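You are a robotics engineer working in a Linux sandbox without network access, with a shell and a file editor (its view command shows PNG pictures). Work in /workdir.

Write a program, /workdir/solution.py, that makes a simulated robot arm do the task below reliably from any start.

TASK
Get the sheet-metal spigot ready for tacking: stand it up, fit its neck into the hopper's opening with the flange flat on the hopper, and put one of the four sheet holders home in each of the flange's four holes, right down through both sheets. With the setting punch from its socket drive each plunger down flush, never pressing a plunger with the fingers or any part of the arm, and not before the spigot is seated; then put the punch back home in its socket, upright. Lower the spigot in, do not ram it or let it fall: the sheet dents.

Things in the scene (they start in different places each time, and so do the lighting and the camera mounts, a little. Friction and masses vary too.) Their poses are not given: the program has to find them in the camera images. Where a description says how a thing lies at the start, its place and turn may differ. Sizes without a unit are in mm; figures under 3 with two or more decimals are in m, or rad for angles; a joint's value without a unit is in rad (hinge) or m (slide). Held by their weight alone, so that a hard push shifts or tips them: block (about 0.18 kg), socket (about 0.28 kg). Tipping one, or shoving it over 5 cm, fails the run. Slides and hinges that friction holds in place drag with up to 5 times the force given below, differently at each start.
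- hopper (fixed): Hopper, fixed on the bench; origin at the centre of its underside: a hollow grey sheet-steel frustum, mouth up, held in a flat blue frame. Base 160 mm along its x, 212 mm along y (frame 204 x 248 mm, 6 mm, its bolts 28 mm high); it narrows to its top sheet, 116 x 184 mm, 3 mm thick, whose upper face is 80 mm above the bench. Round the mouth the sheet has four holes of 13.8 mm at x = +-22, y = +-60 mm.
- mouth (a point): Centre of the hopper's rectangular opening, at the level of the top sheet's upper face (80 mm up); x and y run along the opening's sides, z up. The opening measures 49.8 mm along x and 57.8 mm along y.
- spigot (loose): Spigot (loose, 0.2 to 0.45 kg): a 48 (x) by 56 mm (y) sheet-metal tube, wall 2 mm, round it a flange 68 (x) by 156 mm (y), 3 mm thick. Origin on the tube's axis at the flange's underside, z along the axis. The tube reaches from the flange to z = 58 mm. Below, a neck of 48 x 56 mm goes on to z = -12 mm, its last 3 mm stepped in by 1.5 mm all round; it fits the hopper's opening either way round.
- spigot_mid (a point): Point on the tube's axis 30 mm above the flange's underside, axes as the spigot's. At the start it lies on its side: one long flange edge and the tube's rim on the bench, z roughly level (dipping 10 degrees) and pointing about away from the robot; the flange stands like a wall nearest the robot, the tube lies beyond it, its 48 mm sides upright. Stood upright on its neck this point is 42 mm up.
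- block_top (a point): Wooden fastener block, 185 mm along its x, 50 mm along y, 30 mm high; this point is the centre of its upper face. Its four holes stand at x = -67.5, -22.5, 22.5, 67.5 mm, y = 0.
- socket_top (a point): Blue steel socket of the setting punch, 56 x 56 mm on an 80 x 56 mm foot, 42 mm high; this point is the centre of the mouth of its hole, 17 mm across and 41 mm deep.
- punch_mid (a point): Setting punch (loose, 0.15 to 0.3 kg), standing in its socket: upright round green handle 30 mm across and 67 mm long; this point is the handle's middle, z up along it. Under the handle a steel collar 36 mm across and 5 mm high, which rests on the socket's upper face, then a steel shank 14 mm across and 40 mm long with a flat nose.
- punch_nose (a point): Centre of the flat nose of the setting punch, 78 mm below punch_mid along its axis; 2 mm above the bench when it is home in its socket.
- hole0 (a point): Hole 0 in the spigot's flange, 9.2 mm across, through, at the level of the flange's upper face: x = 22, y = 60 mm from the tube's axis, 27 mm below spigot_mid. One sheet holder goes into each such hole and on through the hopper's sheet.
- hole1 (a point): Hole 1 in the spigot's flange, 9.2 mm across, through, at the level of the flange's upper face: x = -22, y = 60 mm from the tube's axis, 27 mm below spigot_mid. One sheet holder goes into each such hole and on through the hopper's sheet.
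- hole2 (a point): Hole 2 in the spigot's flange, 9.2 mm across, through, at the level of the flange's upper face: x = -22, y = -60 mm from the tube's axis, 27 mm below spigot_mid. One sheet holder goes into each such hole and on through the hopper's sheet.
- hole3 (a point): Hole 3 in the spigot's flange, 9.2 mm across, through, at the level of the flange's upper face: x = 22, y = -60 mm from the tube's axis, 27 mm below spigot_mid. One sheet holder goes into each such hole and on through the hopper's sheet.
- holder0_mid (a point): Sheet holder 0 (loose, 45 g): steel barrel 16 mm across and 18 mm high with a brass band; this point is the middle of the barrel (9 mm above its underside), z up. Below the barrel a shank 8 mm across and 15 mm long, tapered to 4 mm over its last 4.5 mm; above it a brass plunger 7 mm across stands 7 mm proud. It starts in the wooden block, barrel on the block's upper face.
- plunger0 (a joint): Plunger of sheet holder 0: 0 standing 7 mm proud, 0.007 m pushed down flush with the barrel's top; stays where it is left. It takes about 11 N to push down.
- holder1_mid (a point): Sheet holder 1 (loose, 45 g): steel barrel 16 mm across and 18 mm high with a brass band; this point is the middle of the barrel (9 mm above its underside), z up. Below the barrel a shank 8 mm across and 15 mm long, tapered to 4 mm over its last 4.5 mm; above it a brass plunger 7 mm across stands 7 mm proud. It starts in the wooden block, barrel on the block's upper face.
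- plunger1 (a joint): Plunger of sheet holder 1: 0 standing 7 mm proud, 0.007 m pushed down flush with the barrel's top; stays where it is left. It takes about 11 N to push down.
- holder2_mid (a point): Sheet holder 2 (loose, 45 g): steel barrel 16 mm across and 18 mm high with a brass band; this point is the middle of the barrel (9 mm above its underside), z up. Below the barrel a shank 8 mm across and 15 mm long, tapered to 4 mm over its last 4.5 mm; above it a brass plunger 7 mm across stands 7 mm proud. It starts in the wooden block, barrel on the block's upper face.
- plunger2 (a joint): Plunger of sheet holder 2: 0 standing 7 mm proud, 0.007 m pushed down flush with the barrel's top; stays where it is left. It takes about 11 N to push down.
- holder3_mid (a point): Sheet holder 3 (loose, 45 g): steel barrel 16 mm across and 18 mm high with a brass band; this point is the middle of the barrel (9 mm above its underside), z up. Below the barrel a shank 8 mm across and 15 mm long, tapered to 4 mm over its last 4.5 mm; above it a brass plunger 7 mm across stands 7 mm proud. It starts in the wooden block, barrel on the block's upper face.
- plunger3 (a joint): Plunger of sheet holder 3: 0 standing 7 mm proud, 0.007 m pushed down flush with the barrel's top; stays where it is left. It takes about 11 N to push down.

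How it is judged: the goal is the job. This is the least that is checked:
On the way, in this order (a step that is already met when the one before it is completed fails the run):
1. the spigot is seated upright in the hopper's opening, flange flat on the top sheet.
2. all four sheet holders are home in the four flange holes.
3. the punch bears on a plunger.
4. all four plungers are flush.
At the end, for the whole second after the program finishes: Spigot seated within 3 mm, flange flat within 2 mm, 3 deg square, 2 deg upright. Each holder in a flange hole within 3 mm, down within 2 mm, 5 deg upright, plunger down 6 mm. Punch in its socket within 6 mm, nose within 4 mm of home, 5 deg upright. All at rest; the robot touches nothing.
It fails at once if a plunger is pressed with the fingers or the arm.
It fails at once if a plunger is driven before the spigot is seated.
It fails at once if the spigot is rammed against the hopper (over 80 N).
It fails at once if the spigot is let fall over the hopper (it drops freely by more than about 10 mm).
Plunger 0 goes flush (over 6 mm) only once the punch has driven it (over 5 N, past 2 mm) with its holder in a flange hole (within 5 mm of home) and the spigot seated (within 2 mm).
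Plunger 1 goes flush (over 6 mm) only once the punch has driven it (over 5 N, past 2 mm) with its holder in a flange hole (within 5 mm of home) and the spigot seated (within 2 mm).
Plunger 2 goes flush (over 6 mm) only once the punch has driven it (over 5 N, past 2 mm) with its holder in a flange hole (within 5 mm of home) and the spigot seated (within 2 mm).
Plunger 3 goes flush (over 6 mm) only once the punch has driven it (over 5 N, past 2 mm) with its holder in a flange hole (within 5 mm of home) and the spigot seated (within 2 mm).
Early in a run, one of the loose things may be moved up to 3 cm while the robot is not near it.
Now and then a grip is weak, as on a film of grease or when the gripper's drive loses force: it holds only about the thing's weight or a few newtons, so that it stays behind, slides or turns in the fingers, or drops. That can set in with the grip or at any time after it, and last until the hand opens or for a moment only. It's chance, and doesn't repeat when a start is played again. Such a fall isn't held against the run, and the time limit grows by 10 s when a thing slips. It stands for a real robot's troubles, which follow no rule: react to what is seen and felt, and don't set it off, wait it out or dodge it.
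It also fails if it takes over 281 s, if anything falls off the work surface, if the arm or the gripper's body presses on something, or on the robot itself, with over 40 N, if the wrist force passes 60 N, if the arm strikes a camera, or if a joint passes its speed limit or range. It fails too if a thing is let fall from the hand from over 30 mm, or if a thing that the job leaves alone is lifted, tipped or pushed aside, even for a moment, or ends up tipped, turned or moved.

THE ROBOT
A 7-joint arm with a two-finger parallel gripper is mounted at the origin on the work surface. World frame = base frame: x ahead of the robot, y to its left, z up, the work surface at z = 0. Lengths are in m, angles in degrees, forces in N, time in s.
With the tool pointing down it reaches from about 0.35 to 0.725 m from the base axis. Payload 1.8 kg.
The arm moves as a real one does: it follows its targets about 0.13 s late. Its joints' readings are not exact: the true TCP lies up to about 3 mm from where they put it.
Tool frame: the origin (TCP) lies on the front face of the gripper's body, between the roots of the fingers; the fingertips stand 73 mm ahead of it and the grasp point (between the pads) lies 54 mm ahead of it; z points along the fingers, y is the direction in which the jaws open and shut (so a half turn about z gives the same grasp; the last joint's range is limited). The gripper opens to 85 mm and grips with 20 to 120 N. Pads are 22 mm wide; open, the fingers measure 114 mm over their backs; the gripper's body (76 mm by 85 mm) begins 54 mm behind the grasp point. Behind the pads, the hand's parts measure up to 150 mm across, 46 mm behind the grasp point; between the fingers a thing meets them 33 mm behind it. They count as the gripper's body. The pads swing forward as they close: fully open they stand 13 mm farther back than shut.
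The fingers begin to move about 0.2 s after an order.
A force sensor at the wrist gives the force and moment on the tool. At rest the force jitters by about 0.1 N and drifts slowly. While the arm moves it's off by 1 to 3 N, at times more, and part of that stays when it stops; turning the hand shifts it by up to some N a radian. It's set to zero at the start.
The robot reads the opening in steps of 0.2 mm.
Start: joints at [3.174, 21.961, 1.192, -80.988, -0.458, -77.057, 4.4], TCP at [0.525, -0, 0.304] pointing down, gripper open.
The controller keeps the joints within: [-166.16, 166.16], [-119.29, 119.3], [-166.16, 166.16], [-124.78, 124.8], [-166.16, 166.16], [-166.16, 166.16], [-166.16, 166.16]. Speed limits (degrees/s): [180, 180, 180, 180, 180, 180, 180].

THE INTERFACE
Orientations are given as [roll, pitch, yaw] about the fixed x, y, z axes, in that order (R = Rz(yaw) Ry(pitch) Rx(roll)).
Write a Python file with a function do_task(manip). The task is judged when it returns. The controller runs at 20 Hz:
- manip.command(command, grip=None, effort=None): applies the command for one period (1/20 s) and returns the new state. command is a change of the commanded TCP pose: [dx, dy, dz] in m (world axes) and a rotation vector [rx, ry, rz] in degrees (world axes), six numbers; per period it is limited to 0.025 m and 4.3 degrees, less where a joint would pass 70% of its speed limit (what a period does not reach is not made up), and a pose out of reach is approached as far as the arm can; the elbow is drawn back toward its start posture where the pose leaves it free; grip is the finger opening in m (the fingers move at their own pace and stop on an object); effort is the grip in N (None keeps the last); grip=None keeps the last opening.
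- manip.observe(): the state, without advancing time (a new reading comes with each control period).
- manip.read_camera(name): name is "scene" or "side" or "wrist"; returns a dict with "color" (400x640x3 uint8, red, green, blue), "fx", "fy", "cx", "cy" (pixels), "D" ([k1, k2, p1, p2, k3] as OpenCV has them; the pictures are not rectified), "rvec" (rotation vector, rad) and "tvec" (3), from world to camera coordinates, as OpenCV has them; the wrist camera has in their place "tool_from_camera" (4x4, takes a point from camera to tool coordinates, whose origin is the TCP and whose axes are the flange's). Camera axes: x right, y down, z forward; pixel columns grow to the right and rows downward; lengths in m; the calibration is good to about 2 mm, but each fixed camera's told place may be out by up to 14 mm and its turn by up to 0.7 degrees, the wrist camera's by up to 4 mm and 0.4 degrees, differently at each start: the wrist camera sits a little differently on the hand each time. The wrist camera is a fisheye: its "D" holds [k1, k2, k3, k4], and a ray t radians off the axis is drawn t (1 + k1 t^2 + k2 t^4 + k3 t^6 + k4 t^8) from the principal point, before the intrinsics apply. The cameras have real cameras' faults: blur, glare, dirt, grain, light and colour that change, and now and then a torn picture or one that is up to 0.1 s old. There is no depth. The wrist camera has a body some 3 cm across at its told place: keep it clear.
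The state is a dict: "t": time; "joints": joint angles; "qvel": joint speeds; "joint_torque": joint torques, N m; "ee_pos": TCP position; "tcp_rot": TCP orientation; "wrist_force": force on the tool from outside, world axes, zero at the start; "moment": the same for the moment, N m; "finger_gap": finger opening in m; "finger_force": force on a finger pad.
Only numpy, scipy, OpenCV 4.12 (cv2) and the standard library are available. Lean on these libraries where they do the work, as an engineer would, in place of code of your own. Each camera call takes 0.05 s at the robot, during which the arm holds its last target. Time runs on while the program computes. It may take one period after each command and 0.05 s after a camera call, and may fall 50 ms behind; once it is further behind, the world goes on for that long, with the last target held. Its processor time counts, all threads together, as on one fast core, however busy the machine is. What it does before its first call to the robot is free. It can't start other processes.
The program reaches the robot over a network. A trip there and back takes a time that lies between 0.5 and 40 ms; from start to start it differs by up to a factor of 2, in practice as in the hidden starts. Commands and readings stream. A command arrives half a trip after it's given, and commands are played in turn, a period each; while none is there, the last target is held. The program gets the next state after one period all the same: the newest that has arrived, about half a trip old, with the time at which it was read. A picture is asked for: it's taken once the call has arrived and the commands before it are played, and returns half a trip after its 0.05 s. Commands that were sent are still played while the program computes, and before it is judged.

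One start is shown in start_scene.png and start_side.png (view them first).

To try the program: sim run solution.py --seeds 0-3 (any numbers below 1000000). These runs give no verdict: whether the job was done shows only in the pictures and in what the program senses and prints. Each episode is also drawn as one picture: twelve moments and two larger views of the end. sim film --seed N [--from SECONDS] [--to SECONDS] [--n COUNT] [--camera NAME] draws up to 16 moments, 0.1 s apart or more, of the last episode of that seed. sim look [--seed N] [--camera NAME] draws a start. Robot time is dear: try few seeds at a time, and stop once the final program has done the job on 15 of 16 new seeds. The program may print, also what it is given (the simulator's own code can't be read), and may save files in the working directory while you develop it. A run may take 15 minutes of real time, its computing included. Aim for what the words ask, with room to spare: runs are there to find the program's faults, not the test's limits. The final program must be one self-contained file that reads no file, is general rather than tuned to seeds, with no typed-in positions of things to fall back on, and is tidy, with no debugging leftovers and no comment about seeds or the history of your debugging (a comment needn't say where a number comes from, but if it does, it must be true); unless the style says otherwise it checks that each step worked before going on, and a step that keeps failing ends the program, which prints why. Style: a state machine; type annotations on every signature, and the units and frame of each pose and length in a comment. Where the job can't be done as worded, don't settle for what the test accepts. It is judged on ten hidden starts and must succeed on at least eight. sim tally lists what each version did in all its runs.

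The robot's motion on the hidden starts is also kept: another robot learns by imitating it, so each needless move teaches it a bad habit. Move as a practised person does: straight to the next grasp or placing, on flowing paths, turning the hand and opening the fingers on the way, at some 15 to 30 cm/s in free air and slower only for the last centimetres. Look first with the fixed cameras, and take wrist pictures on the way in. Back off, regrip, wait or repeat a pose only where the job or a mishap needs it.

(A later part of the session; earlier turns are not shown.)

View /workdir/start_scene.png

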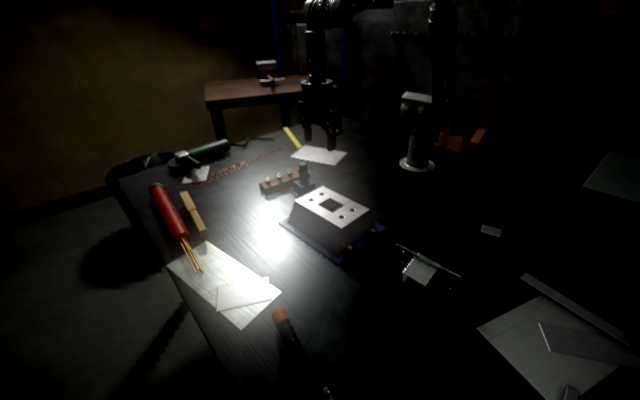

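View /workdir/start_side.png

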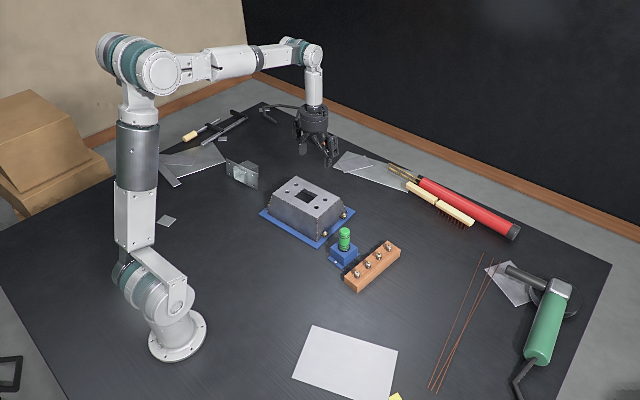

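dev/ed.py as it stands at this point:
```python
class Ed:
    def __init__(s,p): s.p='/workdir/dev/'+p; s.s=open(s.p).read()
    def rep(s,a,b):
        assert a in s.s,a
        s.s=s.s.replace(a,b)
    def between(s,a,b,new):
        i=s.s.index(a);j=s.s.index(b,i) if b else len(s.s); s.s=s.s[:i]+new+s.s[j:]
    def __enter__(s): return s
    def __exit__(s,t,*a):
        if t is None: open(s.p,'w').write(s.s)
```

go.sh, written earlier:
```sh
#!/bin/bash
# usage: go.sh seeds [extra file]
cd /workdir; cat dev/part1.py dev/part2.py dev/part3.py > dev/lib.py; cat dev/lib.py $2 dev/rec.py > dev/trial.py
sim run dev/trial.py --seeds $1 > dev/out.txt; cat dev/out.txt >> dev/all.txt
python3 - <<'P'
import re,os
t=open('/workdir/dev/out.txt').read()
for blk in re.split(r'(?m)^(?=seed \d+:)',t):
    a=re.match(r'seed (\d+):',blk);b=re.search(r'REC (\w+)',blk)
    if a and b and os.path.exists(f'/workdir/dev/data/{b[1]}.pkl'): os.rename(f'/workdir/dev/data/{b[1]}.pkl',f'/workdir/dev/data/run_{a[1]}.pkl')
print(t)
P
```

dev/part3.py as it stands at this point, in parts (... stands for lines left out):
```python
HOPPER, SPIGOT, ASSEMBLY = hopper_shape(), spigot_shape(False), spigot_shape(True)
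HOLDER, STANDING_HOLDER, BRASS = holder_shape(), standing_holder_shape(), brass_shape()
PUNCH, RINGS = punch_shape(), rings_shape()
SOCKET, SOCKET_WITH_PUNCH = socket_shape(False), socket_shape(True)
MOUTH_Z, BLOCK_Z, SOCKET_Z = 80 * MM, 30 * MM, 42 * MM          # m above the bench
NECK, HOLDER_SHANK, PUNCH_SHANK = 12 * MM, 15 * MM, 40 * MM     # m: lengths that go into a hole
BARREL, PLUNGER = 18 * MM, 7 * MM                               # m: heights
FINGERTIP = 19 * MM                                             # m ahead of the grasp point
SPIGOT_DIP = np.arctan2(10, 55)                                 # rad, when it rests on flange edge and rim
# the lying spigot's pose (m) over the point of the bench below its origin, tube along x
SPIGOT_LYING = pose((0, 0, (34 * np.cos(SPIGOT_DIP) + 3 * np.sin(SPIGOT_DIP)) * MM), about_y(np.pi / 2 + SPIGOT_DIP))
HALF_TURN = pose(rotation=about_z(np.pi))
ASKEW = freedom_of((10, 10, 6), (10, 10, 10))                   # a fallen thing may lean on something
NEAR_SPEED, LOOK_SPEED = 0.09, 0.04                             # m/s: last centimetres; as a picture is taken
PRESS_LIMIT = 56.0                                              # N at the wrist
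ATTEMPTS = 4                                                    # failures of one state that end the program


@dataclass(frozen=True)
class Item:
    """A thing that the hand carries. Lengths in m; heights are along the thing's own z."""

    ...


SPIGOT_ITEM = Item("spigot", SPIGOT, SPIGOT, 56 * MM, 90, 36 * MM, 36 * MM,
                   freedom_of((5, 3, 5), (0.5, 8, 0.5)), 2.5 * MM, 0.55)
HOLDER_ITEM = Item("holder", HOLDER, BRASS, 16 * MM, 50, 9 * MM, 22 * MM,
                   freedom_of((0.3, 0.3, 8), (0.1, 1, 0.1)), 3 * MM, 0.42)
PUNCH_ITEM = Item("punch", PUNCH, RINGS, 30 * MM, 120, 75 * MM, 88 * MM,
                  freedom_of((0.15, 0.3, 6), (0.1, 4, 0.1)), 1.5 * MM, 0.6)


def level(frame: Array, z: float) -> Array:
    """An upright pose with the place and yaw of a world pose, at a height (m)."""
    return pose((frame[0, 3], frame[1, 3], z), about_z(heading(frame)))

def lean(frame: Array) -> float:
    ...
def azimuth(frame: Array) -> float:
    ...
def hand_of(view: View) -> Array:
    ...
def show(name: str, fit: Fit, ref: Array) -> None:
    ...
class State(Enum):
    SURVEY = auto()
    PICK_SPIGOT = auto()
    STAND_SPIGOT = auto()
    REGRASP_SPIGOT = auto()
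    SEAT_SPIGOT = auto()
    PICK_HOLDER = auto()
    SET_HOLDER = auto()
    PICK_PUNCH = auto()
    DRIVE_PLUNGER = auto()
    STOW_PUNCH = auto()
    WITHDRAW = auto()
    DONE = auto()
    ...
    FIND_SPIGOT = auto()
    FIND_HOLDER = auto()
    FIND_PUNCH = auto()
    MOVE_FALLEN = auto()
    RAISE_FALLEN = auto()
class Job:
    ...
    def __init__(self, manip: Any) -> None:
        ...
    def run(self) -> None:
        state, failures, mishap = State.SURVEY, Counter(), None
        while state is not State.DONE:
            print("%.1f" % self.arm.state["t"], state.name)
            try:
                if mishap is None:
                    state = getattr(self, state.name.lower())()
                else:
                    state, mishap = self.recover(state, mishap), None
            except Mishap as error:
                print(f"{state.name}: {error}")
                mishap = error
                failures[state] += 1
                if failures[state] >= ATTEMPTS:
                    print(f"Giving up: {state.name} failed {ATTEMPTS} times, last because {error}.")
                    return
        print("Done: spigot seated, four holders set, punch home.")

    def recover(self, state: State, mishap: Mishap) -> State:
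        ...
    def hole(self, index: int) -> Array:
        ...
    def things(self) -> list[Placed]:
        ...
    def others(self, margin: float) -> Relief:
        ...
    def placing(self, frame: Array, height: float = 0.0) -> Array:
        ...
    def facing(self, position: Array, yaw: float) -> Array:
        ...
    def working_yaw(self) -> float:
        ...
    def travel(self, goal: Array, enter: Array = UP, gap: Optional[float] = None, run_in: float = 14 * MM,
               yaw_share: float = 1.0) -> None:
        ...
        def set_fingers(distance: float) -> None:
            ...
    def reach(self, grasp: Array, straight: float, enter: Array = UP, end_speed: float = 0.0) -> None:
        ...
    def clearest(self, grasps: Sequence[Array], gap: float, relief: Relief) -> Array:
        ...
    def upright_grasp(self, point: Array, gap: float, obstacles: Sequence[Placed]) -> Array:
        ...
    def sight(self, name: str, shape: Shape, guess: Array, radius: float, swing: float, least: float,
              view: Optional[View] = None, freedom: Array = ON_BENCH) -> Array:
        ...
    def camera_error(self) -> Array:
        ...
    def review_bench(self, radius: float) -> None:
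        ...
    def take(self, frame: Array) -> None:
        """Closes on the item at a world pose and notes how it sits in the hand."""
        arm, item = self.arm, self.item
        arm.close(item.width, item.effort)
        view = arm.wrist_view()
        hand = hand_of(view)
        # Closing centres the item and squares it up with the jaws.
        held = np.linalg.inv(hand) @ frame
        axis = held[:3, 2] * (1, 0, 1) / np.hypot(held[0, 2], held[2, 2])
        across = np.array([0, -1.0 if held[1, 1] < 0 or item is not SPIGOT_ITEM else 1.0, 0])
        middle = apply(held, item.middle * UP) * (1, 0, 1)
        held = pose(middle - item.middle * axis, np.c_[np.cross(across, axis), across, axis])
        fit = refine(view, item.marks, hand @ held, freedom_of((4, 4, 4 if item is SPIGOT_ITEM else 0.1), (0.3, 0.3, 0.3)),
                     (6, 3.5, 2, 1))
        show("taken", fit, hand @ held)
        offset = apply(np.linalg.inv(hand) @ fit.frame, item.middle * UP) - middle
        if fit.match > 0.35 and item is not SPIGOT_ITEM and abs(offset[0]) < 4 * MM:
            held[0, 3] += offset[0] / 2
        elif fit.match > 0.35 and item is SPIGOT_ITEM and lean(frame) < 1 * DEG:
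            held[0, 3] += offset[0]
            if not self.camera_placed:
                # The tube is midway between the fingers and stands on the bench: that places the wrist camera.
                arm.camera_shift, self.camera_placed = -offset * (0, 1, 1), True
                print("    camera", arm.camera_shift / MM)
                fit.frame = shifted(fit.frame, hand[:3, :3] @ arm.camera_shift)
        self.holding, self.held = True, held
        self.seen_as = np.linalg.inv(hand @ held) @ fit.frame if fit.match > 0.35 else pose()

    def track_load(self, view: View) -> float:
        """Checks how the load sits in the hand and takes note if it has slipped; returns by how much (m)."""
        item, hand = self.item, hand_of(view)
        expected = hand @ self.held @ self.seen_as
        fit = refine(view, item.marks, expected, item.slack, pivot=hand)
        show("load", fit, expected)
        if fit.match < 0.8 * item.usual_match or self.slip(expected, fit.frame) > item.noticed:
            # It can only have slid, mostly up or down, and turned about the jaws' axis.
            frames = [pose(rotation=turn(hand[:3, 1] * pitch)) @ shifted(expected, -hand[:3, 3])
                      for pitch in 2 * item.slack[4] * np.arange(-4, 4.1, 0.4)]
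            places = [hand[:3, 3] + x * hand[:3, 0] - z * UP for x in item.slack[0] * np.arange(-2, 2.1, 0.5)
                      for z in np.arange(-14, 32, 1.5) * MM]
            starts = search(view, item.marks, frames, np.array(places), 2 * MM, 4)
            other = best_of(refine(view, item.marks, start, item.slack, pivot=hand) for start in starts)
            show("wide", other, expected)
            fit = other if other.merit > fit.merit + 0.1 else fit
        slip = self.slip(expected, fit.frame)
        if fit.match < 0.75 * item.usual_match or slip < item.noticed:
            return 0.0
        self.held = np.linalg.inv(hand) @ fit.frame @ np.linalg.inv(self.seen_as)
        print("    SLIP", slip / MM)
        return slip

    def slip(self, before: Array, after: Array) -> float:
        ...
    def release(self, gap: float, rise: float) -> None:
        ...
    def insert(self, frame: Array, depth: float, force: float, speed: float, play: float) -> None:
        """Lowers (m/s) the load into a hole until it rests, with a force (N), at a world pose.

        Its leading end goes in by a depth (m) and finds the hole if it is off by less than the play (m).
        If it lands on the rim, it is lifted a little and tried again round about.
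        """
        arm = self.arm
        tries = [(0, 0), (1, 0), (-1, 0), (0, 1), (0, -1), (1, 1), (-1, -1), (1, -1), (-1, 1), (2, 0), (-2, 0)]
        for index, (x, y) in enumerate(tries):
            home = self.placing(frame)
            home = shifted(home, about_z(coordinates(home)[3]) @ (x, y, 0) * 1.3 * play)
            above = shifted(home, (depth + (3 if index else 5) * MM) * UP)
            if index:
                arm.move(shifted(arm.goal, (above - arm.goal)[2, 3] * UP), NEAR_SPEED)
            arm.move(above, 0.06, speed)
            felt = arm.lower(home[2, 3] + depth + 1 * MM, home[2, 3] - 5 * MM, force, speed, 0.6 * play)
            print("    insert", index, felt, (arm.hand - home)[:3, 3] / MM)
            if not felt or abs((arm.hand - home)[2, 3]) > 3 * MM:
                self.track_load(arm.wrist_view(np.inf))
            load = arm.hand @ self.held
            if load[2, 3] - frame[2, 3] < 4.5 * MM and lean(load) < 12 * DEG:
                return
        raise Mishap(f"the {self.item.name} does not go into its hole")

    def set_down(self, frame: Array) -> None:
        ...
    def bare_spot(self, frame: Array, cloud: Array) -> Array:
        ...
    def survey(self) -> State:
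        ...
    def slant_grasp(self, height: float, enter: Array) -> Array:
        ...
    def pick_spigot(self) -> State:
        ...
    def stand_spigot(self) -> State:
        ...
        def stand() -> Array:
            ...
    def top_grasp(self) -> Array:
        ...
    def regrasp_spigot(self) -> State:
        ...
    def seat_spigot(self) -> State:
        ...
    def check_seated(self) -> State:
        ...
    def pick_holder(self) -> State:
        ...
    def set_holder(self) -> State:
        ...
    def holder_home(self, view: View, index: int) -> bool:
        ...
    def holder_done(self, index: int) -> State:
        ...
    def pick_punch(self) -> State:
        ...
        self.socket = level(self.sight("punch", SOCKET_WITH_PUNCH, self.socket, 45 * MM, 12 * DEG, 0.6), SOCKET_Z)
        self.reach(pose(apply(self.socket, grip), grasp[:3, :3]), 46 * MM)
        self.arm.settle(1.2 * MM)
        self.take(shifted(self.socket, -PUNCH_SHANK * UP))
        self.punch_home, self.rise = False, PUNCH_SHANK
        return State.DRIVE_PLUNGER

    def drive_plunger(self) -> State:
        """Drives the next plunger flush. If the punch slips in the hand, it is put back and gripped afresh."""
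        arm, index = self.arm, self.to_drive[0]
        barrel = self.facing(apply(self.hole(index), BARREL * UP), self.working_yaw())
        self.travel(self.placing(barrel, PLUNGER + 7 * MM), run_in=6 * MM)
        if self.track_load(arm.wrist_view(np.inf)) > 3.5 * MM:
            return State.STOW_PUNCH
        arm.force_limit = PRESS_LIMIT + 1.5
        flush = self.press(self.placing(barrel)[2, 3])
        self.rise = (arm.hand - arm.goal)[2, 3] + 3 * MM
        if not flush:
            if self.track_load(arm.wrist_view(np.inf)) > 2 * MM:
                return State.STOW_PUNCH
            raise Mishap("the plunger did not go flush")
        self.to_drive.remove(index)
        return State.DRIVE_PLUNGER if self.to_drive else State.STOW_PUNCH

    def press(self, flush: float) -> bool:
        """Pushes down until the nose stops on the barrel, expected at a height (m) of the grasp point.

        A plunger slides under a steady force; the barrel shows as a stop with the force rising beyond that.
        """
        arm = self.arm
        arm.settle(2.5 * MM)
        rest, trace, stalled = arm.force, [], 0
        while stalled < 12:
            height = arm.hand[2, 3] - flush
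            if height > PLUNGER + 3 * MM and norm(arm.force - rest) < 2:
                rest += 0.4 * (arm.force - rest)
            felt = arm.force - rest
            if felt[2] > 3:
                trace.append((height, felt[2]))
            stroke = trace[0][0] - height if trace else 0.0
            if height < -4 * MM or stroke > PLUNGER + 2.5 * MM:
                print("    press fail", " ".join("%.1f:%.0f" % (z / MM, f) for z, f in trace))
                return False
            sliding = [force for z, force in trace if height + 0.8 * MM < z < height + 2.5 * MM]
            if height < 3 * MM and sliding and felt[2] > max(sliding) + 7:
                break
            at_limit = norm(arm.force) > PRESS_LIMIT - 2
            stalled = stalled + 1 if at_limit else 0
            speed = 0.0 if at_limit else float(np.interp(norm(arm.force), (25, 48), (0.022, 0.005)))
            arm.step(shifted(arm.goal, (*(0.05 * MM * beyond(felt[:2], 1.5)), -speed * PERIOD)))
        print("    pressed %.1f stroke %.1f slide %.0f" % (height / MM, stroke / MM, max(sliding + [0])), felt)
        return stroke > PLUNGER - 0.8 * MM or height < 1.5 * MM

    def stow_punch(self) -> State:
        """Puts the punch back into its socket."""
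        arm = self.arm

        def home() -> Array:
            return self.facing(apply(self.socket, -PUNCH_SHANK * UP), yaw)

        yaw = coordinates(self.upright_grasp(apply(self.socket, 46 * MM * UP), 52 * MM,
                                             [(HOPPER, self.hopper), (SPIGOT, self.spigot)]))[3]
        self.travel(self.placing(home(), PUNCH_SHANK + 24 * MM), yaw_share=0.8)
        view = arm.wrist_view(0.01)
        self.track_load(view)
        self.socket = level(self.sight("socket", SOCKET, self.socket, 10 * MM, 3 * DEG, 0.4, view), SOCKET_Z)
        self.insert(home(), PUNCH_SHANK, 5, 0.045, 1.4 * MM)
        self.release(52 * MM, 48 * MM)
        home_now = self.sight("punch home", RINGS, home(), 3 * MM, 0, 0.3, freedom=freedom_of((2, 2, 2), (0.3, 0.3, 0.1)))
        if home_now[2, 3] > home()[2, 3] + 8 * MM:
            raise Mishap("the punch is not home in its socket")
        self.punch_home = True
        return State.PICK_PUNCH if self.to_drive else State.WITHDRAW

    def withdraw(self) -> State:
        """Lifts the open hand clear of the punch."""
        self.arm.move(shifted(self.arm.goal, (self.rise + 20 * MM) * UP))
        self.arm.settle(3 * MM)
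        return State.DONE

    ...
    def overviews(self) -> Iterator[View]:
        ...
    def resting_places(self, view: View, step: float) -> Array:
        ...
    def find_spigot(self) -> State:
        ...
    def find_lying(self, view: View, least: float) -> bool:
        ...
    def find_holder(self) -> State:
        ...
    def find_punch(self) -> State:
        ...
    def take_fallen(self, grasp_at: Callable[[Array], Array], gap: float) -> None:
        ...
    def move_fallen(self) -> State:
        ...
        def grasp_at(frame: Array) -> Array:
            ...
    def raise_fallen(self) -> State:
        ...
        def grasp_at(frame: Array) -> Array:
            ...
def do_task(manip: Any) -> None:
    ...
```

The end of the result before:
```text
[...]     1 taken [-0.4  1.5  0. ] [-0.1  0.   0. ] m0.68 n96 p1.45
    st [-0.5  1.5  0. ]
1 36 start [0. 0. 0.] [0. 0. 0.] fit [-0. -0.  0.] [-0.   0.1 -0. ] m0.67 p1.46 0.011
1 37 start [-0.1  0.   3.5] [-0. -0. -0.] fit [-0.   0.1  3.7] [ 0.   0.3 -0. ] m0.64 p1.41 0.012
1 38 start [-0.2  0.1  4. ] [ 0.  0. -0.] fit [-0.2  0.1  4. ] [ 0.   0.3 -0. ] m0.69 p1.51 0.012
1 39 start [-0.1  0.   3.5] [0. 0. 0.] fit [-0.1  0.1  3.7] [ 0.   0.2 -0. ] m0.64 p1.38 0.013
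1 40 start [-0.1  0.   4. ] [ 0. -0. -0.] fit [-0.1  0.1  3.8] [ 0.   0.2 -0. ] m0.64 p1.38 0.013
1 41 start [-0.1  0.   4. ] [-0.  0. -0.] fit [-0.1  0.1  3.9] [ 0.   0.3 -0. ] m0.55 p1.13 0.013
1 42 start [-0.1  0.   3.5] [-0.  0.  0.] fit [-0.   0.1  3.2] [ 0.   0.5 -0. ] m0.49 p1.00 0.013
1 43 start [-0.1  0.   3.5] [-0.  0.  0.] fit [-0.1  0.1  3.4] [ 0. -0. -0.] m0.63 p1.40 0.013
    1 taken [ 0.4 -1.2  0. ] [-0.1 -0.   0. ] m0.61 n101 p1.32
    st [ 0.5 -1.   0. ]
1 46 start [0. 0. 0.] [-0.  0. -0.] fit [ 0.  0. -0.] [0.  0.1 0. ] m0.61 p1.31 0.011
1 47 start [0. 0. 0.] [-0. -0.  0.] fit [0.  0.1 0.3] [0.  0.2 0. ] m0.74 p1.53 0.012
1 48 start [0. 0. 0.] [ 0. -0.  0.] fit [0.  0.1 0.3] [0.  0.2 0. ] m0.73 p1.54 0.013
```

```bash
cd /workdir/dev && python3 - <<'E'
from ed import Ed
with Ed('part1.py') as e:
    e.rep("    if edges:\n        distance","    if edges and not shape.signed:\n        distance")
with Ed('part3.py') as e:
    e.rep("freedom_of((0.15, 0.3, 6), (0.1, 4, 0.1)), 1.5 * MM, 0.6)","freedom_of((0.15, 0.3, 6), (0.1, 4, 0.1)), 1.2 * MM, 0.62)")
    e.rep('''        fit = refine(view, item.marks, hand @ held, freedom_of((4, 4, 4 if item is SPIGOT_ITEM else 0.1), (0.3, 0.3, 0.3)),
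                     (6, 3.5, 2, 1))
''','''        start, blurs = hand @ held, (6, 3.5, 2, 1)
        if item is PUNCH_ITEM:      # one ring is easily taken for its neighbour
            places = disc(start[:3, 3], 7 * MM, 0.5 * MM)
            start, blurs = search(view, RINGS, [pose(rotation=start[:3, :3])], places, 0.5 * MM, 1)[0], (1.5, 1)
        fit = refine(view, item.marks, start, freedom_of((4, 4, 4 if item is SPIGOT_ITEM else 0.1), (0.3, 0.3, 0.3)), blurs)
''')
    e.rep('''                      for pitch in 2 * item.slack[4] * np.arange(-4, 4.1, 0.4)]''','''                      for pitch in 2 * item.slack[4] * np.arange(-4, 4.1, 0.25)]''')
    e.rep('''            places = [hand[:3, 3] + x * hand[:3, 0] - z * UP for x in item.slack[0] * np.arange(-2, 2.1, 0.5)
                      for z in np.arange(-14, 32, 1.5) * MM]''','''            aside = np.arange(-10, 11, 2.5) * MM if item is SPIGOT_ITEM else [0.0]
            places = [hand[:3, 3] + x * hand[:3, 0] - z * UP for x in aside for z in np.arange(-14, 32) * MM]''')
    e.between("        for index, (x, y) in enumerate(tries):","        raise Mishap(f\"the {self.item.name} does not go",'''        for index, (x, y) in enumerate(tries):
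            home = self.placing(frame)
            home = shifted(home, about_z(coordinates(home)[3]) @ (x, y, 0) * 1.3 * play)
            rim = max(depth, (arm.hand - home)[2, 3]) if index else depth
            above = shifted(home, (rim + (3 if index else 5) * MM) * UP)
            if index:
                arm.move(shifted(arm.goal, (above - arm.goal)[2, 3] * UP), NEAR_SPEED)
            arm.move(above, 0.06, speed)
            felt = arm.lower(home[2, 3] + rim + 1 * MM, home[2, 3] - 5 * MM, force, speed, 0.6 * play)
            print("    insert", index, felt, (arm.hand - home)[:3, 3] / MM)
            if not felt or abs((arm.hand - home)[2, 3]) > 3 * MM:
                self.track_load(arm.wrist_view(np.inf))
            load = arm.hand @ self.held
            if load[2, 3] - frame[2, 3] < min(0.4 * depth, 7 * MM) and lean(load) < 12 * DEG:
                return
''')
    e.between("    def drive_plunger(","    def stow_punch(",'''    def drive_plunger(self) -> State:
        """Drives the next plunger flush. If the punch gives way in the hand, it is put back and gripped afresh."""
        arm, index = self.arm, self.to_drive[0]
        barrel = self.facing(apply(self.hole(index), BARREL * UP), self.working_yaw())
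        self.travel(self.placing(barrel, PLUNGER + 7 * MM), run_in=6 * MM)
        slip = self.track_load(arm.wrist_view(np.inf))
        if slip > 8 * MM:
            self.rise = 15 * MM
            return State.STOW_PUNCH
        if slip:
            arm.move(self.placing(barrel, PLUNGER + 5 * MM), NEAR_SPEED)
        arm.force_limit = PRESS_LIMIT + 1.5
        flush = self.press(self.placing(barrel)[2, 3])
        arm.step(shifted(arm.goal, (arm.hand - arm.goal)[2, 3] * UP))
        self.rise = 3 * MM if flush else 12 * MM
        if self.track_load(arm.wrist_view(np.inf)):
            return State.STOW_PUNCH
        if not flush:
            raise Mishap("the plunger did not go flush")
        self.to_drive.remove(index)
        return State.DRIVE_PLUNGER if self.to_drive else State.STOW_PUNCH

    def press(self, flush: float) -> bool:
        """Pushes down until the nose stops on the barrel, expected at a height (m) of the grasp point.

        A plunger slides under a steady force; the barrel shows as a stop with the force rising beyond that.
        """
        arm = self.arm
        arm.settle(2.5 * MM)
        rest, line, trace, stalled = arm.force, arm.goal[:2, 3], [], 0
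        while True:
            height = arm.hand[2, 3] - flush
            if not trace and height > PLUNGER + 3 * MM and norm(arm.force - rest) < 2:
                rest += 0.4 * (arm.force - rest)
            felt = arm.force - rest
            if felt[2] > 3:
                trace.append((height, felt[2]))
            stroke = trace[0][0] - height if trace else 0.0
            down = stroke > PLUNGER - 0.7 * MM or height < 1 * MM
            sliding = [force for z, force in trace if height + 0.8 * MM < z < height + 2.5 * MM]
            if down and felt[2] > max(sliding + [12]) + 7:
                print("    pressed %.1f stroke %.1f slide %.0f" % (height / MM, stroke / MM, max(sliding + [0])), felt)
                return True
            if height < -4 * MM or stroke > PLUNGER + 2.5 * MM or stalled > 12:
                print("    press end", " ".join("%.1f:%.0f" % (z / MM, f) for z, f in trace))
                return down and stalled > 12
            stalled = stalled + 1 if norm(arm.force) > PRESS_LIMIT - 2 else 0
            speed = 0.0 if stalled else float(np.interp(norm(arm.force), (25, 48), (0.022, 0.005)))
            aside = np.clip(arm.goal[:2, 3] - line + 0.05 * MM * beyond(felt[:2], 1.5), -1.2 * MM, 1.2 * MM)
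            arm.step(pose((*(line + aside), arm.goal[2, 3] - speed * PERIOD), arm.goal[:3, :3]))

''')
    e.rep('''home_now = self.sight("punch home", RINGS, home(), 3 * MM, 0, 0.3, freedom=freedom_of((2, 2, 2), (0.3, 0.3, 0.1)))
        if home_now[2, 3] > home()[2, 3] + 8 * MM:''','''seen = self.sight("punch home", SOCKET_WITH_PUNCH, self.socket, 3 * MM, 0, 0.5)
        if not self.punch_down(seen):''')
    e.rep('''    def withdraw(self)''','''    def punch_down(self, socket: Array) -> bool:
        """Whether the wrist camera sees the punch's rings as low as they are in a socket at a world pose."""
        view = self.arm.wrist_view(np.inf)
        home = pose(apply(socket, -PUNCH_SHANK * UP), about_z(coordinates(hand_of(view))[3]))
        places = np.vstack([disc(home[:3, 3] + z * UP, 1.5 * MM, 0.7 * MM) for z in np.arange(-5, 41) * MM])
        seen = search(view, RINGS, [pose(rotation=home[:3, :3])], places, 1 * MM, 1)[0]
        print("    rings", (seen - home)[:3, 3] / MM)
        return seen[2, 3] < home[2, 3] + 6 * MM

    def withdraw(self)''')
    e.rep('''            try:
                if mishap is None:''','''            if self.arm.state["t"] > TIME_LIMIT:
                print(f"Giving up: out of time in {state.name}.")
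                return
            try:
                if mishap is None:''')
    e.rep("ATTEMPTS = 4 ","TIME_LIMIT = 275.0                                              # s\nATTEMPTS = 4 ")
E
cd /workdir; dev/go.sh 0-3 | cut -c1-150 | grep -v "^    \(load\|alone\|home\|block afar\|socket afar\)" | head -330
```

```text
seed 0: ran (143.77 s, 1.32 s of it while the program computed)
  peaks (forces smoothed over 0.04 s; joint_speed as a share of its limit): {'wrist_N': 13.61, 'joint_speed': 0.52}
  printed:
    0.0 SURVEY
        hopper first [547.8  62.1  80. ] [  0.    0.  -16.7] m0.91 n151 p0.81
        block first [ 424.4 -388.9   30. ] [  0.    0.  -31.9] m0.56 n203 p1.00
        socket first [ 488.1 -126.8   42. ] [  0.    0.  -12.4] m0.62 n95 p1.52
        spigot first [415.8 342.1  34. ] [ -5.8 100.2   4.8] m0.65 n91 p0.00
        hopper start [13.6  6.1  0.3] [0.2 0.  0.3] m0.85 n201 p0.95
    0.6 PICK_SPIGOT
        spigot lying [-2.7 -0.9  0.2] [ 0.1  0.3 -0.6] m0.55 n283 p0.00
        taken [-0.9 -2.5  0. ] [-0.   0.2 -0. ] m0.48 n129 p0.00
    4.7 STAND_SPIGOT
        FELL BEHIND
        load [ 0.5 -0.1 -1.5] [-0.1 -0.2 -0.1] m0.52 n128 p0.00
        set down True [465.69 350.78  10.58] [ 79.  68. -24. -80. -43. -74. 138.]
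    12.1 REGRASP_SPIGOT
        spigot standing [ 0.6  0.7 -0.2] [ 0.2 -0.2  0.5] m0.56 n192 p0.00
        taken [-1.7 -2.2 -0.3] [0.2 0.4 0.1] m0.60 n206 p0.00
        camera [-0.   -2.61 -0.25]
    13.0 SEAT_SPIGOT
        load [ 0.2 -0.1  0.4] [-0.1 -0.2  0. ] m0.52 n200 p0.00
        hopper [ 0.9  3.1 -0.3] [0.1 0.3 0.1] m0.89 n78 p0.09
        load [ 0.6 -0.4  1.7] [-1.1 -2.3  0.2] m0.47 n201 p0.00
        hopper [-0.2 -0.3  0.3] [ 0.1  0.2 -0. ] m0.90 n61 p0.06
        insert 0 True [ 4.8   2.02 11.91]
        load [-0.  -0.   0.1] [-0.1 -0.7  0.1] m0.56 n208 p0.00
        insert 1 True [ 4.7   2.08 11.85]
        load [ 0.5 -0.2  0. ] [-0.6 -2.8  0.6] m0.50 n207 p0.00
        insert 2 True [ 3.9   0.66 11.4 ]
        load [ 0.1 -0.   0. ] [-0.1 -0.7  0.1] m0.57 n208 p0.00
        insert 3 True [ 4.37  2.69 11.92]
        load [ 0.3 -0.1 -0.1] [-0.6 -2.6  0.4] m0.53 n208 p0.00
        insert 4 True [ 4.71  1.03 11.58]
        load [ 0.5 -0.2  0.1] [-0.6 -2.7  0.4] m0.51 n208 p0.00
        insert 5 True [ 4.35  2.44 11.92]
        load [-0.  -0.   0.1] [ 0.  -0.3  0.2] m0.56 n208 p0.00
        insert 6 True [3.42 1.28 8.75]
        load [ 0.1 -0.  -0.2] [-0.5 -2.3  0.3] m0.55 n208 p0.00
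        insert 7 True [ 4.94  1.7  11.62]
        load [ 0.6 -0.2 -0.1] [-0.6 -2.9  0.6] m0.52 n207 p0.00
        insert 8 True [ 3.88  3.09 11.92]
        load [ 0.3 -0.1 -0.1] [-0.5 -2.6  0.4] m0.52 n208 p0.00
        insert 9 True [ 4.85  2.13 11.91]
        load [ 0.5 -0.1  0.2] [-0.6 -2.7  0.5] m0.48 n208 p0.00
        insert 10 True [3.13 0.99 8.87]
        load [ 0.3 -0.1 -0.1] [-0.5 -2.5  0.4] m0.54 n208 p0.00
    SEAT_SPIGOT: the spigot does not go into its hole
    46.5 SEAT_SPIGOT
    46.9 SEAT_SPIGOT
        load [-0.  -0.1  0.1] [-0.  -0.1 -0. ] m0.56 n208 p0.00
        hopper [-1.3  0.4 -1. ] [0.1 0.3 0. ] m0.92 n59 p0.26
        load [ 0.5 -0.1  0.1] [-0.6 -2.9  0.3] m0.52 n208 p0.00
        hopper [ 1.1 -0.2 -0.3] [0.1 0.2 0. ] m0.91 n64 p0.14
        insert 0 True [ 2.78  1.77 11.89]
        load [ 0.5 -0.2  0.1] [-0.6 -2.7  0.4] m0.47 n207 p0.00
        insert 1 True [ 4.64  2.14 11.9 ]
        load [ 0.4 -0.1 -0. ] [-0.5 -2.7  0.5] m0.52 n208 p0.00
        insert 2 True [ 3.61  1.68 11.79]
        load [ 0.3 -0.1 -0. ] [-0.5 -2.6  0.4] m0.52 n208 p0.00
        insert 3 True [ 4.54  2.47 11.92]
        load [ 0.4 -0.1 -0. ] [-0.5 -2.7  0.4] m0.53 n208 p0.00
        insert 4 True [ 4.56  1.57 11.58]
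        load [ 0.5 -0.2 -0.1] [-0.6 -2.7  0.4] m0.54 n208 p0.00
        insert 5 True [ 4.52  2.45 11.95]
        load [ 0.4 -0.1 -0. ] [-0.5 -2.6  0.5] m0.53 n208 p0.00
        insert 6 True [3.63 1.42 8.83]
        load [-0.2  0.1 -0. ] [-0.1 -0.7  0.1] m0.56 n208 p0.00
        insert 7 True [ 4.86  1.51 11.62]
        load [ 0.6 -0.2 -0.1] [-0.6 -2.9  0.6] m0.52 n208 p0.00
        insert 8 True [ 3.9   1.99 11.91]
        load [ 0.3 -0.1 -0. ] [-0.5 -2.5  0.3] m0.52 n208 p0.00
        insert 9 True [ 4.84  2.   11.9 ]
        load [ 0.3 -0.1 -0.1] [-0.5 -2.6  0.5] m0.53 n208 p0.00
        insert 10 True [3.21 0.7  8.85]
        load [ 0.3 -0.1 -0.1] [-0.5 -2.6  0.4] m0.55 n208 p0.00
    SEAT_SPIGOT: the spigot does not go into its hole
    78.4 SEAT_SPIGOT
    78.8 SEAT_SPIGOT
        load [ 0.1 -0.1  0.2] [-0.1 -0.   0. ] m0.50 n206 p0.00
        hopper [-1.1  0.1 -0.7] [ 0.1  0.3 -0. ] m0.91 n59 p0.15
        load [ 0.5 -0.1  0.1] [-0.6 -2.8  0.3] m0.51 n208 p0.00
        hopper [ 1.1 -0.1 -0.3] [0.1 0.2 0. ] m0.92 n64 p0.07
        insert 0 True [ 3.16  1.83 11.85]
        load [ 0.3 -0.1 -0. ] [-0.6 -2.6  0.3] m0.52 n208 p0.00
        insert 1 True [ 4.63  2.13 11.89]
        load [ 0.4 -0.1 -0. ] [-0.5 -2.6  0.5] m0.53 n208 p0.00
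        insert 2 True [ 3.64  1.66 11.77]
        load [ 0.3 -0.1 -0. ] [-0.5 -2.6  0.4] m0.52 n208 p0.00
        insert 3 True [ 4.55  2.44 11.92]
        load [ 0.5 -0.2  0.2] [-0.6 -2.8  0.4] m0.48 n208 p0.00
        insert 4 True [ 3.96  1.64 11.69]
        load [ 0.4 -0.1 -0.1] [-0.6 -2.6  0.3] m0.55 n208 p0.00
        insert 5 True [ 4.32  2.37 11.94]
        load [ 0.4 -0.1 -0. ] [-0.5 -2.6  0.4] m0.54 n208 p0.00
        insert 6 True [3.62 1.37 8.81]
        load [ 0.2 -0.1 -0.1] [-0.5 -2.5  0.3] m0.53 n208 p0.00
        insert 7 True [ 4.88  1.6  11.62]
        load [ 0.6 -0.2 -0. ] [-0.6 -2.8  0.6] m0.50 n205 p0.00
        insert 8 True [ 3.75  2.31 11.89]
        load [ 0.4 -0.1 -0. ] [-0.6 -2.6  0.4] m0.53 n208 p0.00
        insert 9 True [ 4.98  2.27 11.94]
        load [ 0.3 -0.1 -0. ] [-0.5 -2.7  0.4] m0.53 n208 p0.00
        insert 10 True [3.19 0.77 8.86]
        load [ 0.2 -0.1 -0.1] [-0.5 -2.5  0.4] m0.54 n208 p0.00
    SEAT_SPIGOT: the spigot does not go into its hole
    110.4 SEAT_SPIGOT
    110.8 SEAT_SPIGOT
        load [-0.1 -0.   0.1] [-0. -0. -0.] m0.57 n208 p0.00
        hopper [-1.1  0.2 -0.9] [ 0.1  0.3 -0. ] m0.93 n59 p0.30
        load [ 0.4 -0.1  0. ] [-0.6 -2.8  0.3] m0.52 n208 p0.00
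        hopper [ 1.1 -0.2 -0.4] [0.1 0.2 0. ] m0.93 n64 p0.11
        insert 0 True [ 3.18  1.92 11.85]
        load [ 0.5 -0.2  0.1] [-0.6 -2.7  0.5] m0.49 n207 p0.00
        insert 1 True [ 4.62  2.17 11.89]
        load [ 0.3 -0.1 -0.1] [-0.6 -2.6  0.3] m0.53 n208 p0.00
        insert 2 True [ 3.64  1.69 11.77]
        load [ 0.3 -0.1 -0.1] [-0.5 -2.6  0.4] m0.52 n208 p0.00
        insert 3 True [ 4.52  2.39 11.93]
        load [ 0.4 -0.1  0. ] [-0.5 -2.6  0.4] m0.54 n208 p0.00
        insert 4 True [ 3.94  1.87 11.69]
        load [ 0.1 -0.   0. ] [-0.2 -0.9  0.2] m0.57 n208 p0.00
        insert 5 True [ 4.37  2.34 11.92]
        load [ 0.3 -0.1 -0. ] [-0.5 -2.6  0.4] m0.53 n208 p0.00
        insert 6 True [3.64 1.38 8.82]
        load [ 0.2 -0.1 -0. ] [-0.5 -2.5  0.3] m0.53 n208 p0.00
        insert 7 True [ 4.88  1.61 11.62]
        load [ 0.6 -0.2 -0.1] [-0.6 -2.8  0.5] m0.52 n207 p0.00
        insert 8 True [ 3.75  2.23 11.89]
        load [-0.1  0.   0. ] [ 0.  -0.2  0.1] m0.57 n208 p0.00
        insert 9 True [ 5.05  2.05 11.93]
        load [ 0.4 -0.1 -0. ] [-0.5 -2.7  0.4] m0.53 n208 p0.00
        insert 10 True [3.19 0.8  8.86]
        load [-0.3  0.1 -0.1] [ 0.1 -0.1  0.1] m0.59 n208 p0.00
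    SEAT_SPIGOT: the spigot does not go into its hole
    Giving up: SEAT_SPIGOT failed 4 times, last because the spigot does not go into its hole.
    REC r7c8b57
seed 1: ran (149.21 s, 1.47 s of it while the program computed)
  peaks (forces smoothed over 0.04 s; joint_speed as a share of its limit): {'wrist_N': 12.21, 'joint_speed': 0.49}
  printed:
    0.0 SURVEY
        hopper first [651.3   3.6  80. ] [-0.   0.  15.2] m0.84 n150 p0.77
        block first [ 476.6 -203.9   30. ] [  0.    0.  -11.3] m0.58 n173 p1.00
        socket first [ 587.5 -342.    42. ] [ 0. -0. -1.] m0.68 n100 p1.52
        spigot first [518.8 305.5  33.9] [ 15.2  99.4 -12.7] m0.63 n97 p0.00
        hopper start [10.2 17.8 -0.5] [-0.   0.1  0.4] m0.96 n101 p0.69
    0.7 PICK_SPIGOT
        spigot lying [-6.   2.1 -2.6] [0.1 0.2 0.6] m0.57 n284 p0.00
        taken [-2.3  0.6 -2.6] [0.2 0.4 0.2] m0.48 n133 p0.00
    4.7 STAND_SPIGOT
        FELL BEHIND
        load [-0.5  2.7  2.3] [-0.4  0.3  0.2] m0.70 n139 p0.00
        wide [-0.5  2.6  2.3] [-0.4  0.3  0.2] m0.70 n139 p0.00
        SLIP 3.7724913903417536
        set down True [561.05 317.8   10.77] [ 66.  73. -23. -67. -44. -78. 133.]
    12.3 REGRASP_SPIGOT
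        spigot standing [ 3.   0.6 -1.7] [0.4 0.2 0.4] m0.66 n201 p0.00
        taken [ 1.6 -0.3 -1.6] [0.2 0.3 0. ] m0.73 n220 p0.00
        camera [-0.    1.21 -1.67]
    14.5 SEAT_SPIGOT
        load [-0.3  0.3 -0.2] [-0.  -0.3  0.2] m0.57 n211 p0.00
        hopper [ 0.3 -1.9  0.1] [-0.1  0.1 -0. ] m0.92 n55 p0.56
        load [-0.2  0.3 -0.3] [ 0.1 -0.5  0.1] m0.60 n212 p0.00
        hopper [-0.2  0.3  0.5] [-0.1  0.2 -0. ] m0.92 n69 p0.51
        insert 0 True [ 4.88  1.49 11.38]
        load [-0.   0.3 -0.2] [ 0.2 -0.7  0.1] m0.64 n211 p0.00
        insert 1 True [ 4.72  1.49 11.41]
        load [-0.1  0.3 -0.2] [ 0.1 -0.4  0.1] m0.62 n212 p0.00
        insert 2 True [ 4.02  1.21 11.41]
        load [-0.1  0.3 -0.3] [ 0.2 -0.7  0.1] m0.65 n211 p0.00
        insert 3 True [ 4.29  0.91 11.45]
        load [-0.1  0.3 -0.1] [ 0.  -0.5  0.2] m0.63 n211 p0.00
        insert 4 True [ 4.9   1.62 11.34]
        load [-0.1  0.3 -0.2] [ 0.2 -0.7  0.1] m0.65 n211 p0.00
        insert 5 True [ 4.05  2.54 11.79]
        load [-0.3  0.3 -0.2] [ 0.  -0.4  0.2] m0.62 n211 p0.00
        insert 6 True [ 3.75  1.21 11.42]
        load [-0.1  0.3 -0.2] [ 0.2 -0.6  0.1] m0.64 n211 p0.00
        insert 7 True [ 4.82  1.89 11.45]
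        load [-0.1  0.3 -0.2] [ 0.2 -0.7  0.1] m0.64 n211 p0.00
        insert 8 True [ 3.43  1.66 11.61]
        load [-0.   0.3 -0.2] [ 0.2 -0.8  0.1] m0.65 n209 p0.00
        insert 9 True [ 4.82  0.63 11.45]
        load [-0.1  0.2 -0.2] [ 0.2 -0.6  0.1] m0.62 n212 p0.00
        insert 10 True [3.24 1.69 8.72]
        load [-0.3  0.2 -0.3] [ 0.1 -0.3  0.1] m0.62 n211 p0.00
    SEAT_SPIGOT: the spigot does not go into its hole
    49.2 SEAT_SPIGOT
    49.6 SEAT_SPIGOT
        load [-0.2  0.2 -0.1] [ 0.1 -0.4  0.1] m0.59 n213 p0.00
        hopper [-0.8  0.5 -6.7] [-0.1  0.2  0. ] m0.94 n57 p0.47
        load [-0.2  0.3 -0.2] [ 0.  -0.5  0.1] m0.61 n210 p0.00
        hopper [ 0.8 -0.7 -0.1] [-0.1  0.2 -0. ] m0.91 n62 p0.51
        insert 0 True [ 3.91  1.24 11.46]
        load [-0.1  0.3 -0.2] [ 0.2 -0.7  0.1] m0.64 n211 p0.00
        insert 1 True [ 4.84  2.2  11.35]
        load [-0.1  0.3 -0.1] [ 0.1 -0.5  0.2] m0.64 n210 p0.00
        insert 2 True [ 3.87  1.03 11.41]
        load [-0.1  0.3 -0.2] [ 0.2 -0.6  0.1] m0.64 n210 p0.00
        insert 3 True [ 4.08  2.5  11.76]
        load [-0.3  0.3 -0.2] [ 0.  -0.4  0.2] m0.62 n211 p0.00
        insert 4 True [ 4.84  1.57 11.34]
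        load [-0.1  0.3 -0.2] [ 0.1 -0.6  0.2] m0.64 n209 p0.00
        insert 5 True [ 4.03  2.61 11.78]
        load [-0.3  0.3 -0.3] [ 0.  -0.4  0.2] m0.61 n211 p0.00
        insert 6 True [ 3.73  0.78 11.41]
        load [-0.1  0.3 -0.2] [ 0.2 -0.6  0.1] m0.63 n212 p0.00
        insert 7 True [ 4.76  1.95 11.45]
        load [-0.1  0.3 -0.2] [ 0.1 -0.6  0.2] m0.64 n212 p0.00
        insert 8 True [ 3.84  1.15 11.41]
        load [-0.1  0.3 -0.2] [ 0.2 -0.7  0.1] m0.64 n212 p0.00
        insert 9 True [ 4.8   1.39 11.45]
        load [-0.1  0.3 -0.2] [ 0.1 -0.5  0.2] m0.62 n211 p0.00
        insert 10 True [3.27 1.75 8.7 ]
        load [-0.3  0.2 -0.3] [ 0.1 -0.4  0.1] m0.62 n210 p0.00
    SEAT_SPIGOT: the spigot does not go into its hole
    81.9 SEAT_SPIGOT
    82.3 SEAT_SPIGOT
        load [-0.2  0.3 -0.2] [ 0.1 -0.5  0.2] m0.57 n212 p0.00
        hopper [-1.   0.1 -1.5] [-0.1  0.2 -0. ] m0.92 n53 p0.47
        load [-0.1  0.3 -0.1] [ 0.  -0.4  0.1] m0.60 n211 p0.00
        hopper [ 1.  -0.2 -0.1] [-0.1  0.2  0. ] m0.91 n62 p0.50
        insert 0 True [ 3.9   1.26 11.47]
        load [-0.1  0.3 -0.2] [ 0.2 -0.6  0.1] m0.63 n212 p0.00
        insert 1 True [ 4.85  1.69 11.34]
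        load [-0.1  0.3 -0.1] [ 0.1 -0.6  0.2] m0.63 n211 p0.00
        insert 2 True [ 3.88  1.06 11.41]
        load [-0.1  0.3 -0.2] [ 0.2 -0.6  0.1] m0.63 n211 p0.00
        insert 3 True [ 4.06  2.64 11.77]
        load [-0.2  0.3 -0.1] [-0.1 -0.1  0.2] m0.60 n212 p0.00
        insert 4 True [ 4.89  1.49 11.33]
        load [-0.1  0.3 -0.2] [ 0.1 -0.7  0.2] m0.63 n210 p0.00
        insert 5 True [ 4.04  2.44 11.75]
        load [-0.3  0.3 -0.3] [ 0.1 -0.4  0.2] m0.62 n211 p0.00
        insert 6 True [3.07 0.54 8.52]
        load [-0.2  0.2 -0.3] [ 0.2 -0.6  0.1] m0.64 n212 p0.00
        insert 7 True [ 4.86  1.64 11.38]
        load [-0.1  0.3 -0.2] [ 0.1 -0.6  0.2] m0.64 n212 p0.00
        insert 8 True [ 3.85  1.18 11.42]
        load [-0.1  0.3 -0.2] [ 0.2 -0.6  0.1] m0.63 n212 p0.00
        insert 9 True [ 4.77  1.31 11.45]
        load [-0.1  0.3 -0.2] [ 0.1 -0.4  0.2] m0.61 n210 p0.00
        insert 10 True [3.94 0.7  8.38]
        load [-0.1  0.2 -0.2] [ 0.2 -0.7  0.1] m0.64 n212 p0.00
    SEAT_SPIGOT: the spigot does not go into its hole
    115.0 SEAT_SPIGOT
    115.4 SEAT_SPIGOT
        load [-0.2  0.3 -0.1] [ 0.1 -0.5  0.1] m0.58 n212 p0.00
        hopper [-0.5  0.6 -7. ] [-0.   0.2  0. ] m0.93 n57 p0.48
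        load [-0.1  0.3 -0.2] [ 0.1 -0.4  0.1] m0.61 n211 p0.00
        hopper [ 0.5 -0.5 -0.4] [-0.1  0.2 -0. ] m0.91 n62 p0.52
        insert 0 True [ 3.9   1.23 11.47]
        load [-0.1  0.3 -0.2] [ 0.2 -0.7  0.1] m0.64 n210 p0.00
        insert 1 True [ 4.83  2.24 11.35]
        load [-0.1  0.3 -0.2] [ 0.1 -0.6  0.2] m0.64 n212 p0.00
        insert 2 True [ 3.87  1.03 11.41]
        load [-0.1  0.3 -0.2] [ 0.2 -0.5  0.1] m0.62 n211 p0.00
        insert 3 True [ 4.07  2.83 11.79]
        load [-0.3  0.3 -0.2] [ 0.  -0.4  0.2] m0.62 n211 p0.00
        insert 4 True [ 4.88  0.89 11.34]
        load [-0.1  0.3 -0.2] [ 0.2 -0.7  0.1] m0.63 n212 p0.00
        insert 5 True [ 4.08  2.43 11.74]
        load [-0.3  0.3 -0.2] [ 0.1 -0.4  0.2] m0.62 n211 p0.00
        insert 6 True [ 3.9   1.45 11.42]
        load [-0.1  0.3 -0.2] [ 0.2 -0.6  0.1] m0.63 n211 p0.00
        insert 7 True [ 4.83  1.75 11.45]
        load [-0.1  0.3 -0.2] [ 0.2 -0.7  0.1] m0.64 n212 p0.00
        insert 8 True [ 3.85  1.15 11.42]
        load [-0.1  0.3 -0.2] [ 0.2 -0.6  0.1] m0.64 n211 p0.00
        insert 9 True [ 4.8  -0.18 11.45]
        load [-0.1  0.3 -0.2] [ 0.1 -0.6  0.2] m0.63 n212 p0.00
        insert 10 True [3.83 0.61 8.38]
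        load [-0.1  0.2 -0.3] [ 0.2 -0.7  0.1] m0.64 n212 p0.00
    SEAT_SPIGOT: the spigot does not go into its hole
    Giving up: SEAT_SPIGOT failed 4 times, last because the spigot does not go into its hole.
    REC r25447d
seed 2: ran (149.19 s, 1.82 s of it while the program computed)
  peaks (forces smoothed over 0.04 s; joint_speed as a share of its limit): {'wrist_N': 13.84, 'joint_speed': 0.48}
  printed:
    0.0 SURVEY
        hopper first [631.2 -17.9  80. ] [  0.   -0.  -14.2] m0.91 n146 p0.81
        block first [ 469.4 -419.6   30. ] [  0.   -0.  -36.5] m0.57 n200 p0.98
        socket first [ 579.  -220.2   42. ] [ 0.  -0.   2.1] m0.70 n93 p1.52
        spigot first [500.9 412.2  33.9] [11.2 99.8 -9.3] m0.53 n91 p0.00
    SURVEY: the spigot is not seen by the side camera
    0.1 SURVEY
    0.1 SURVEY
        hopper first [620.6 -10.1  79.9] [  0.   -0.  -13.3] m0.72 n150 p0.52
        block first [ 255.5 -500.6   30. ] [-0.  -0.  72.7] m0.33 n85 p0.77
        socket first [ 571. -202.   42.] [ 0.  -0.  -2.8] m0.54 n83 p1.39
        spigot first [484.4 400.5  34. ] [11.5 99.8 -9.6] m0.65 n188 p0.00
        hopper start [ -8.1 -25.   -1.3] [-0.   0.  -0.8] m0.93 n162 p0.69
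    1.2 PICK_SPIGOT
        spigot lying [18.5 25.1 -3.5] [-0.1  0.3 -0.4] m0.60 n286 p0.00
        taken [-0.8 -1.5 -1.3] [-0.2  0.2 -0.2] m0.60 n135 p0.00
    5.9 STAND_SPIGOT
        FELL BEHIND
        load [-0.4  0.  -0.3] [-0.2 -0.  -0. ] m0.74 n135 p0.00
        set down True [533.3  392.42   7.66] [ 72.  74. -23. -63. -44. -79. 130.]
    13.3 REGRASP_SPIGOT
        spigot standing [-1.   2.8 -3. ] [0.2 0.3 0. ] m0.70 n202 p0.00
        taken [-1.  -2.4 -2.9] [-0.3  0.4 -0.1] m0.72 n201 p0.00
        camera [-0.   -2.06 -2.9 ]
    15.5 SEAT_SPIGOT
        load [-0.2  0.1  0.4] [0.  0.2 0. ] m0.60 n201 p0.00
        hopper [-0.2  3.  -0.9] [ 0.   0.1 -0. ] m0.92 n61 p0.50
        load [ 0.3 -0.2  0.5] [-0.2 -0.2 -0. ] m0.59 n202 p0.00
        hopper [0.2 0.5 1.1] [ 0.   0.1 -0. ] m0.94 n60 p0.41
        insert 0 True [ 5.33  1.6  12.  ]
        load [-0.1  0.1  0.2] [ 0. -0. -0.] m0.62 n196 p0.00
        insert 1 True [ 4.96  1.93 11.96]
        load [-0.1  0.1  0.2] [ 0.  0. -0.] m0.61 n199 p0.00
        insert 2 True [ 4.4   1.09 11.57]
        load [ 0.2 -0.   0.3] [-0.1 -0.3 -0.1] m0.61 n201 p0.00
        insert 3 True [ 4.85  2.6  12.07]
        load [-0.1  0.1  0.2] [ 0.   0.  -0.1] m0.63 n196 p0.00
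        insert 4 True [ 4.95  0.28 11.58]
        load [0.  0.  0.2] [-0.1 -0.2 -0. ] m0.61 n195 p0.00
        insert 5 True [ 4.98  2.57 12.08]
        load [-0.1  0.1  0.2] [ 0.   0.  -0.1] m0.62 n198 p0.00
        insert 6 True [3.2  1.33 8.61]
        load [-0.1  0.   0.1] [-0.1 -0.1 -0. ] m0.62 n197 p0.00
        insert 7 True [ 5.18  1.5  11.6 ]
        load [0.  0.  0.1] [-0.1 -0.2 -0.1] m0.62 n196 p0.00
        insert 8 True [ 3.76  1.5  12.1 ]
        load [-0.1  0.1  0.2] [ 0.  0. -0.] m0.61 n197 p0.00
        insert 9 True [ 5.28  2.37 12.06]
        load [-0.1  0.   0.2] [ 0. -0.  0.] m0.62 n196 p0.00
        insert 10 True [ 3.81  1.84 12.  ]
        load [-0.1  0.   0.1] [-0.  -0.1 -0.1] m0.62 n196 p0.00
```

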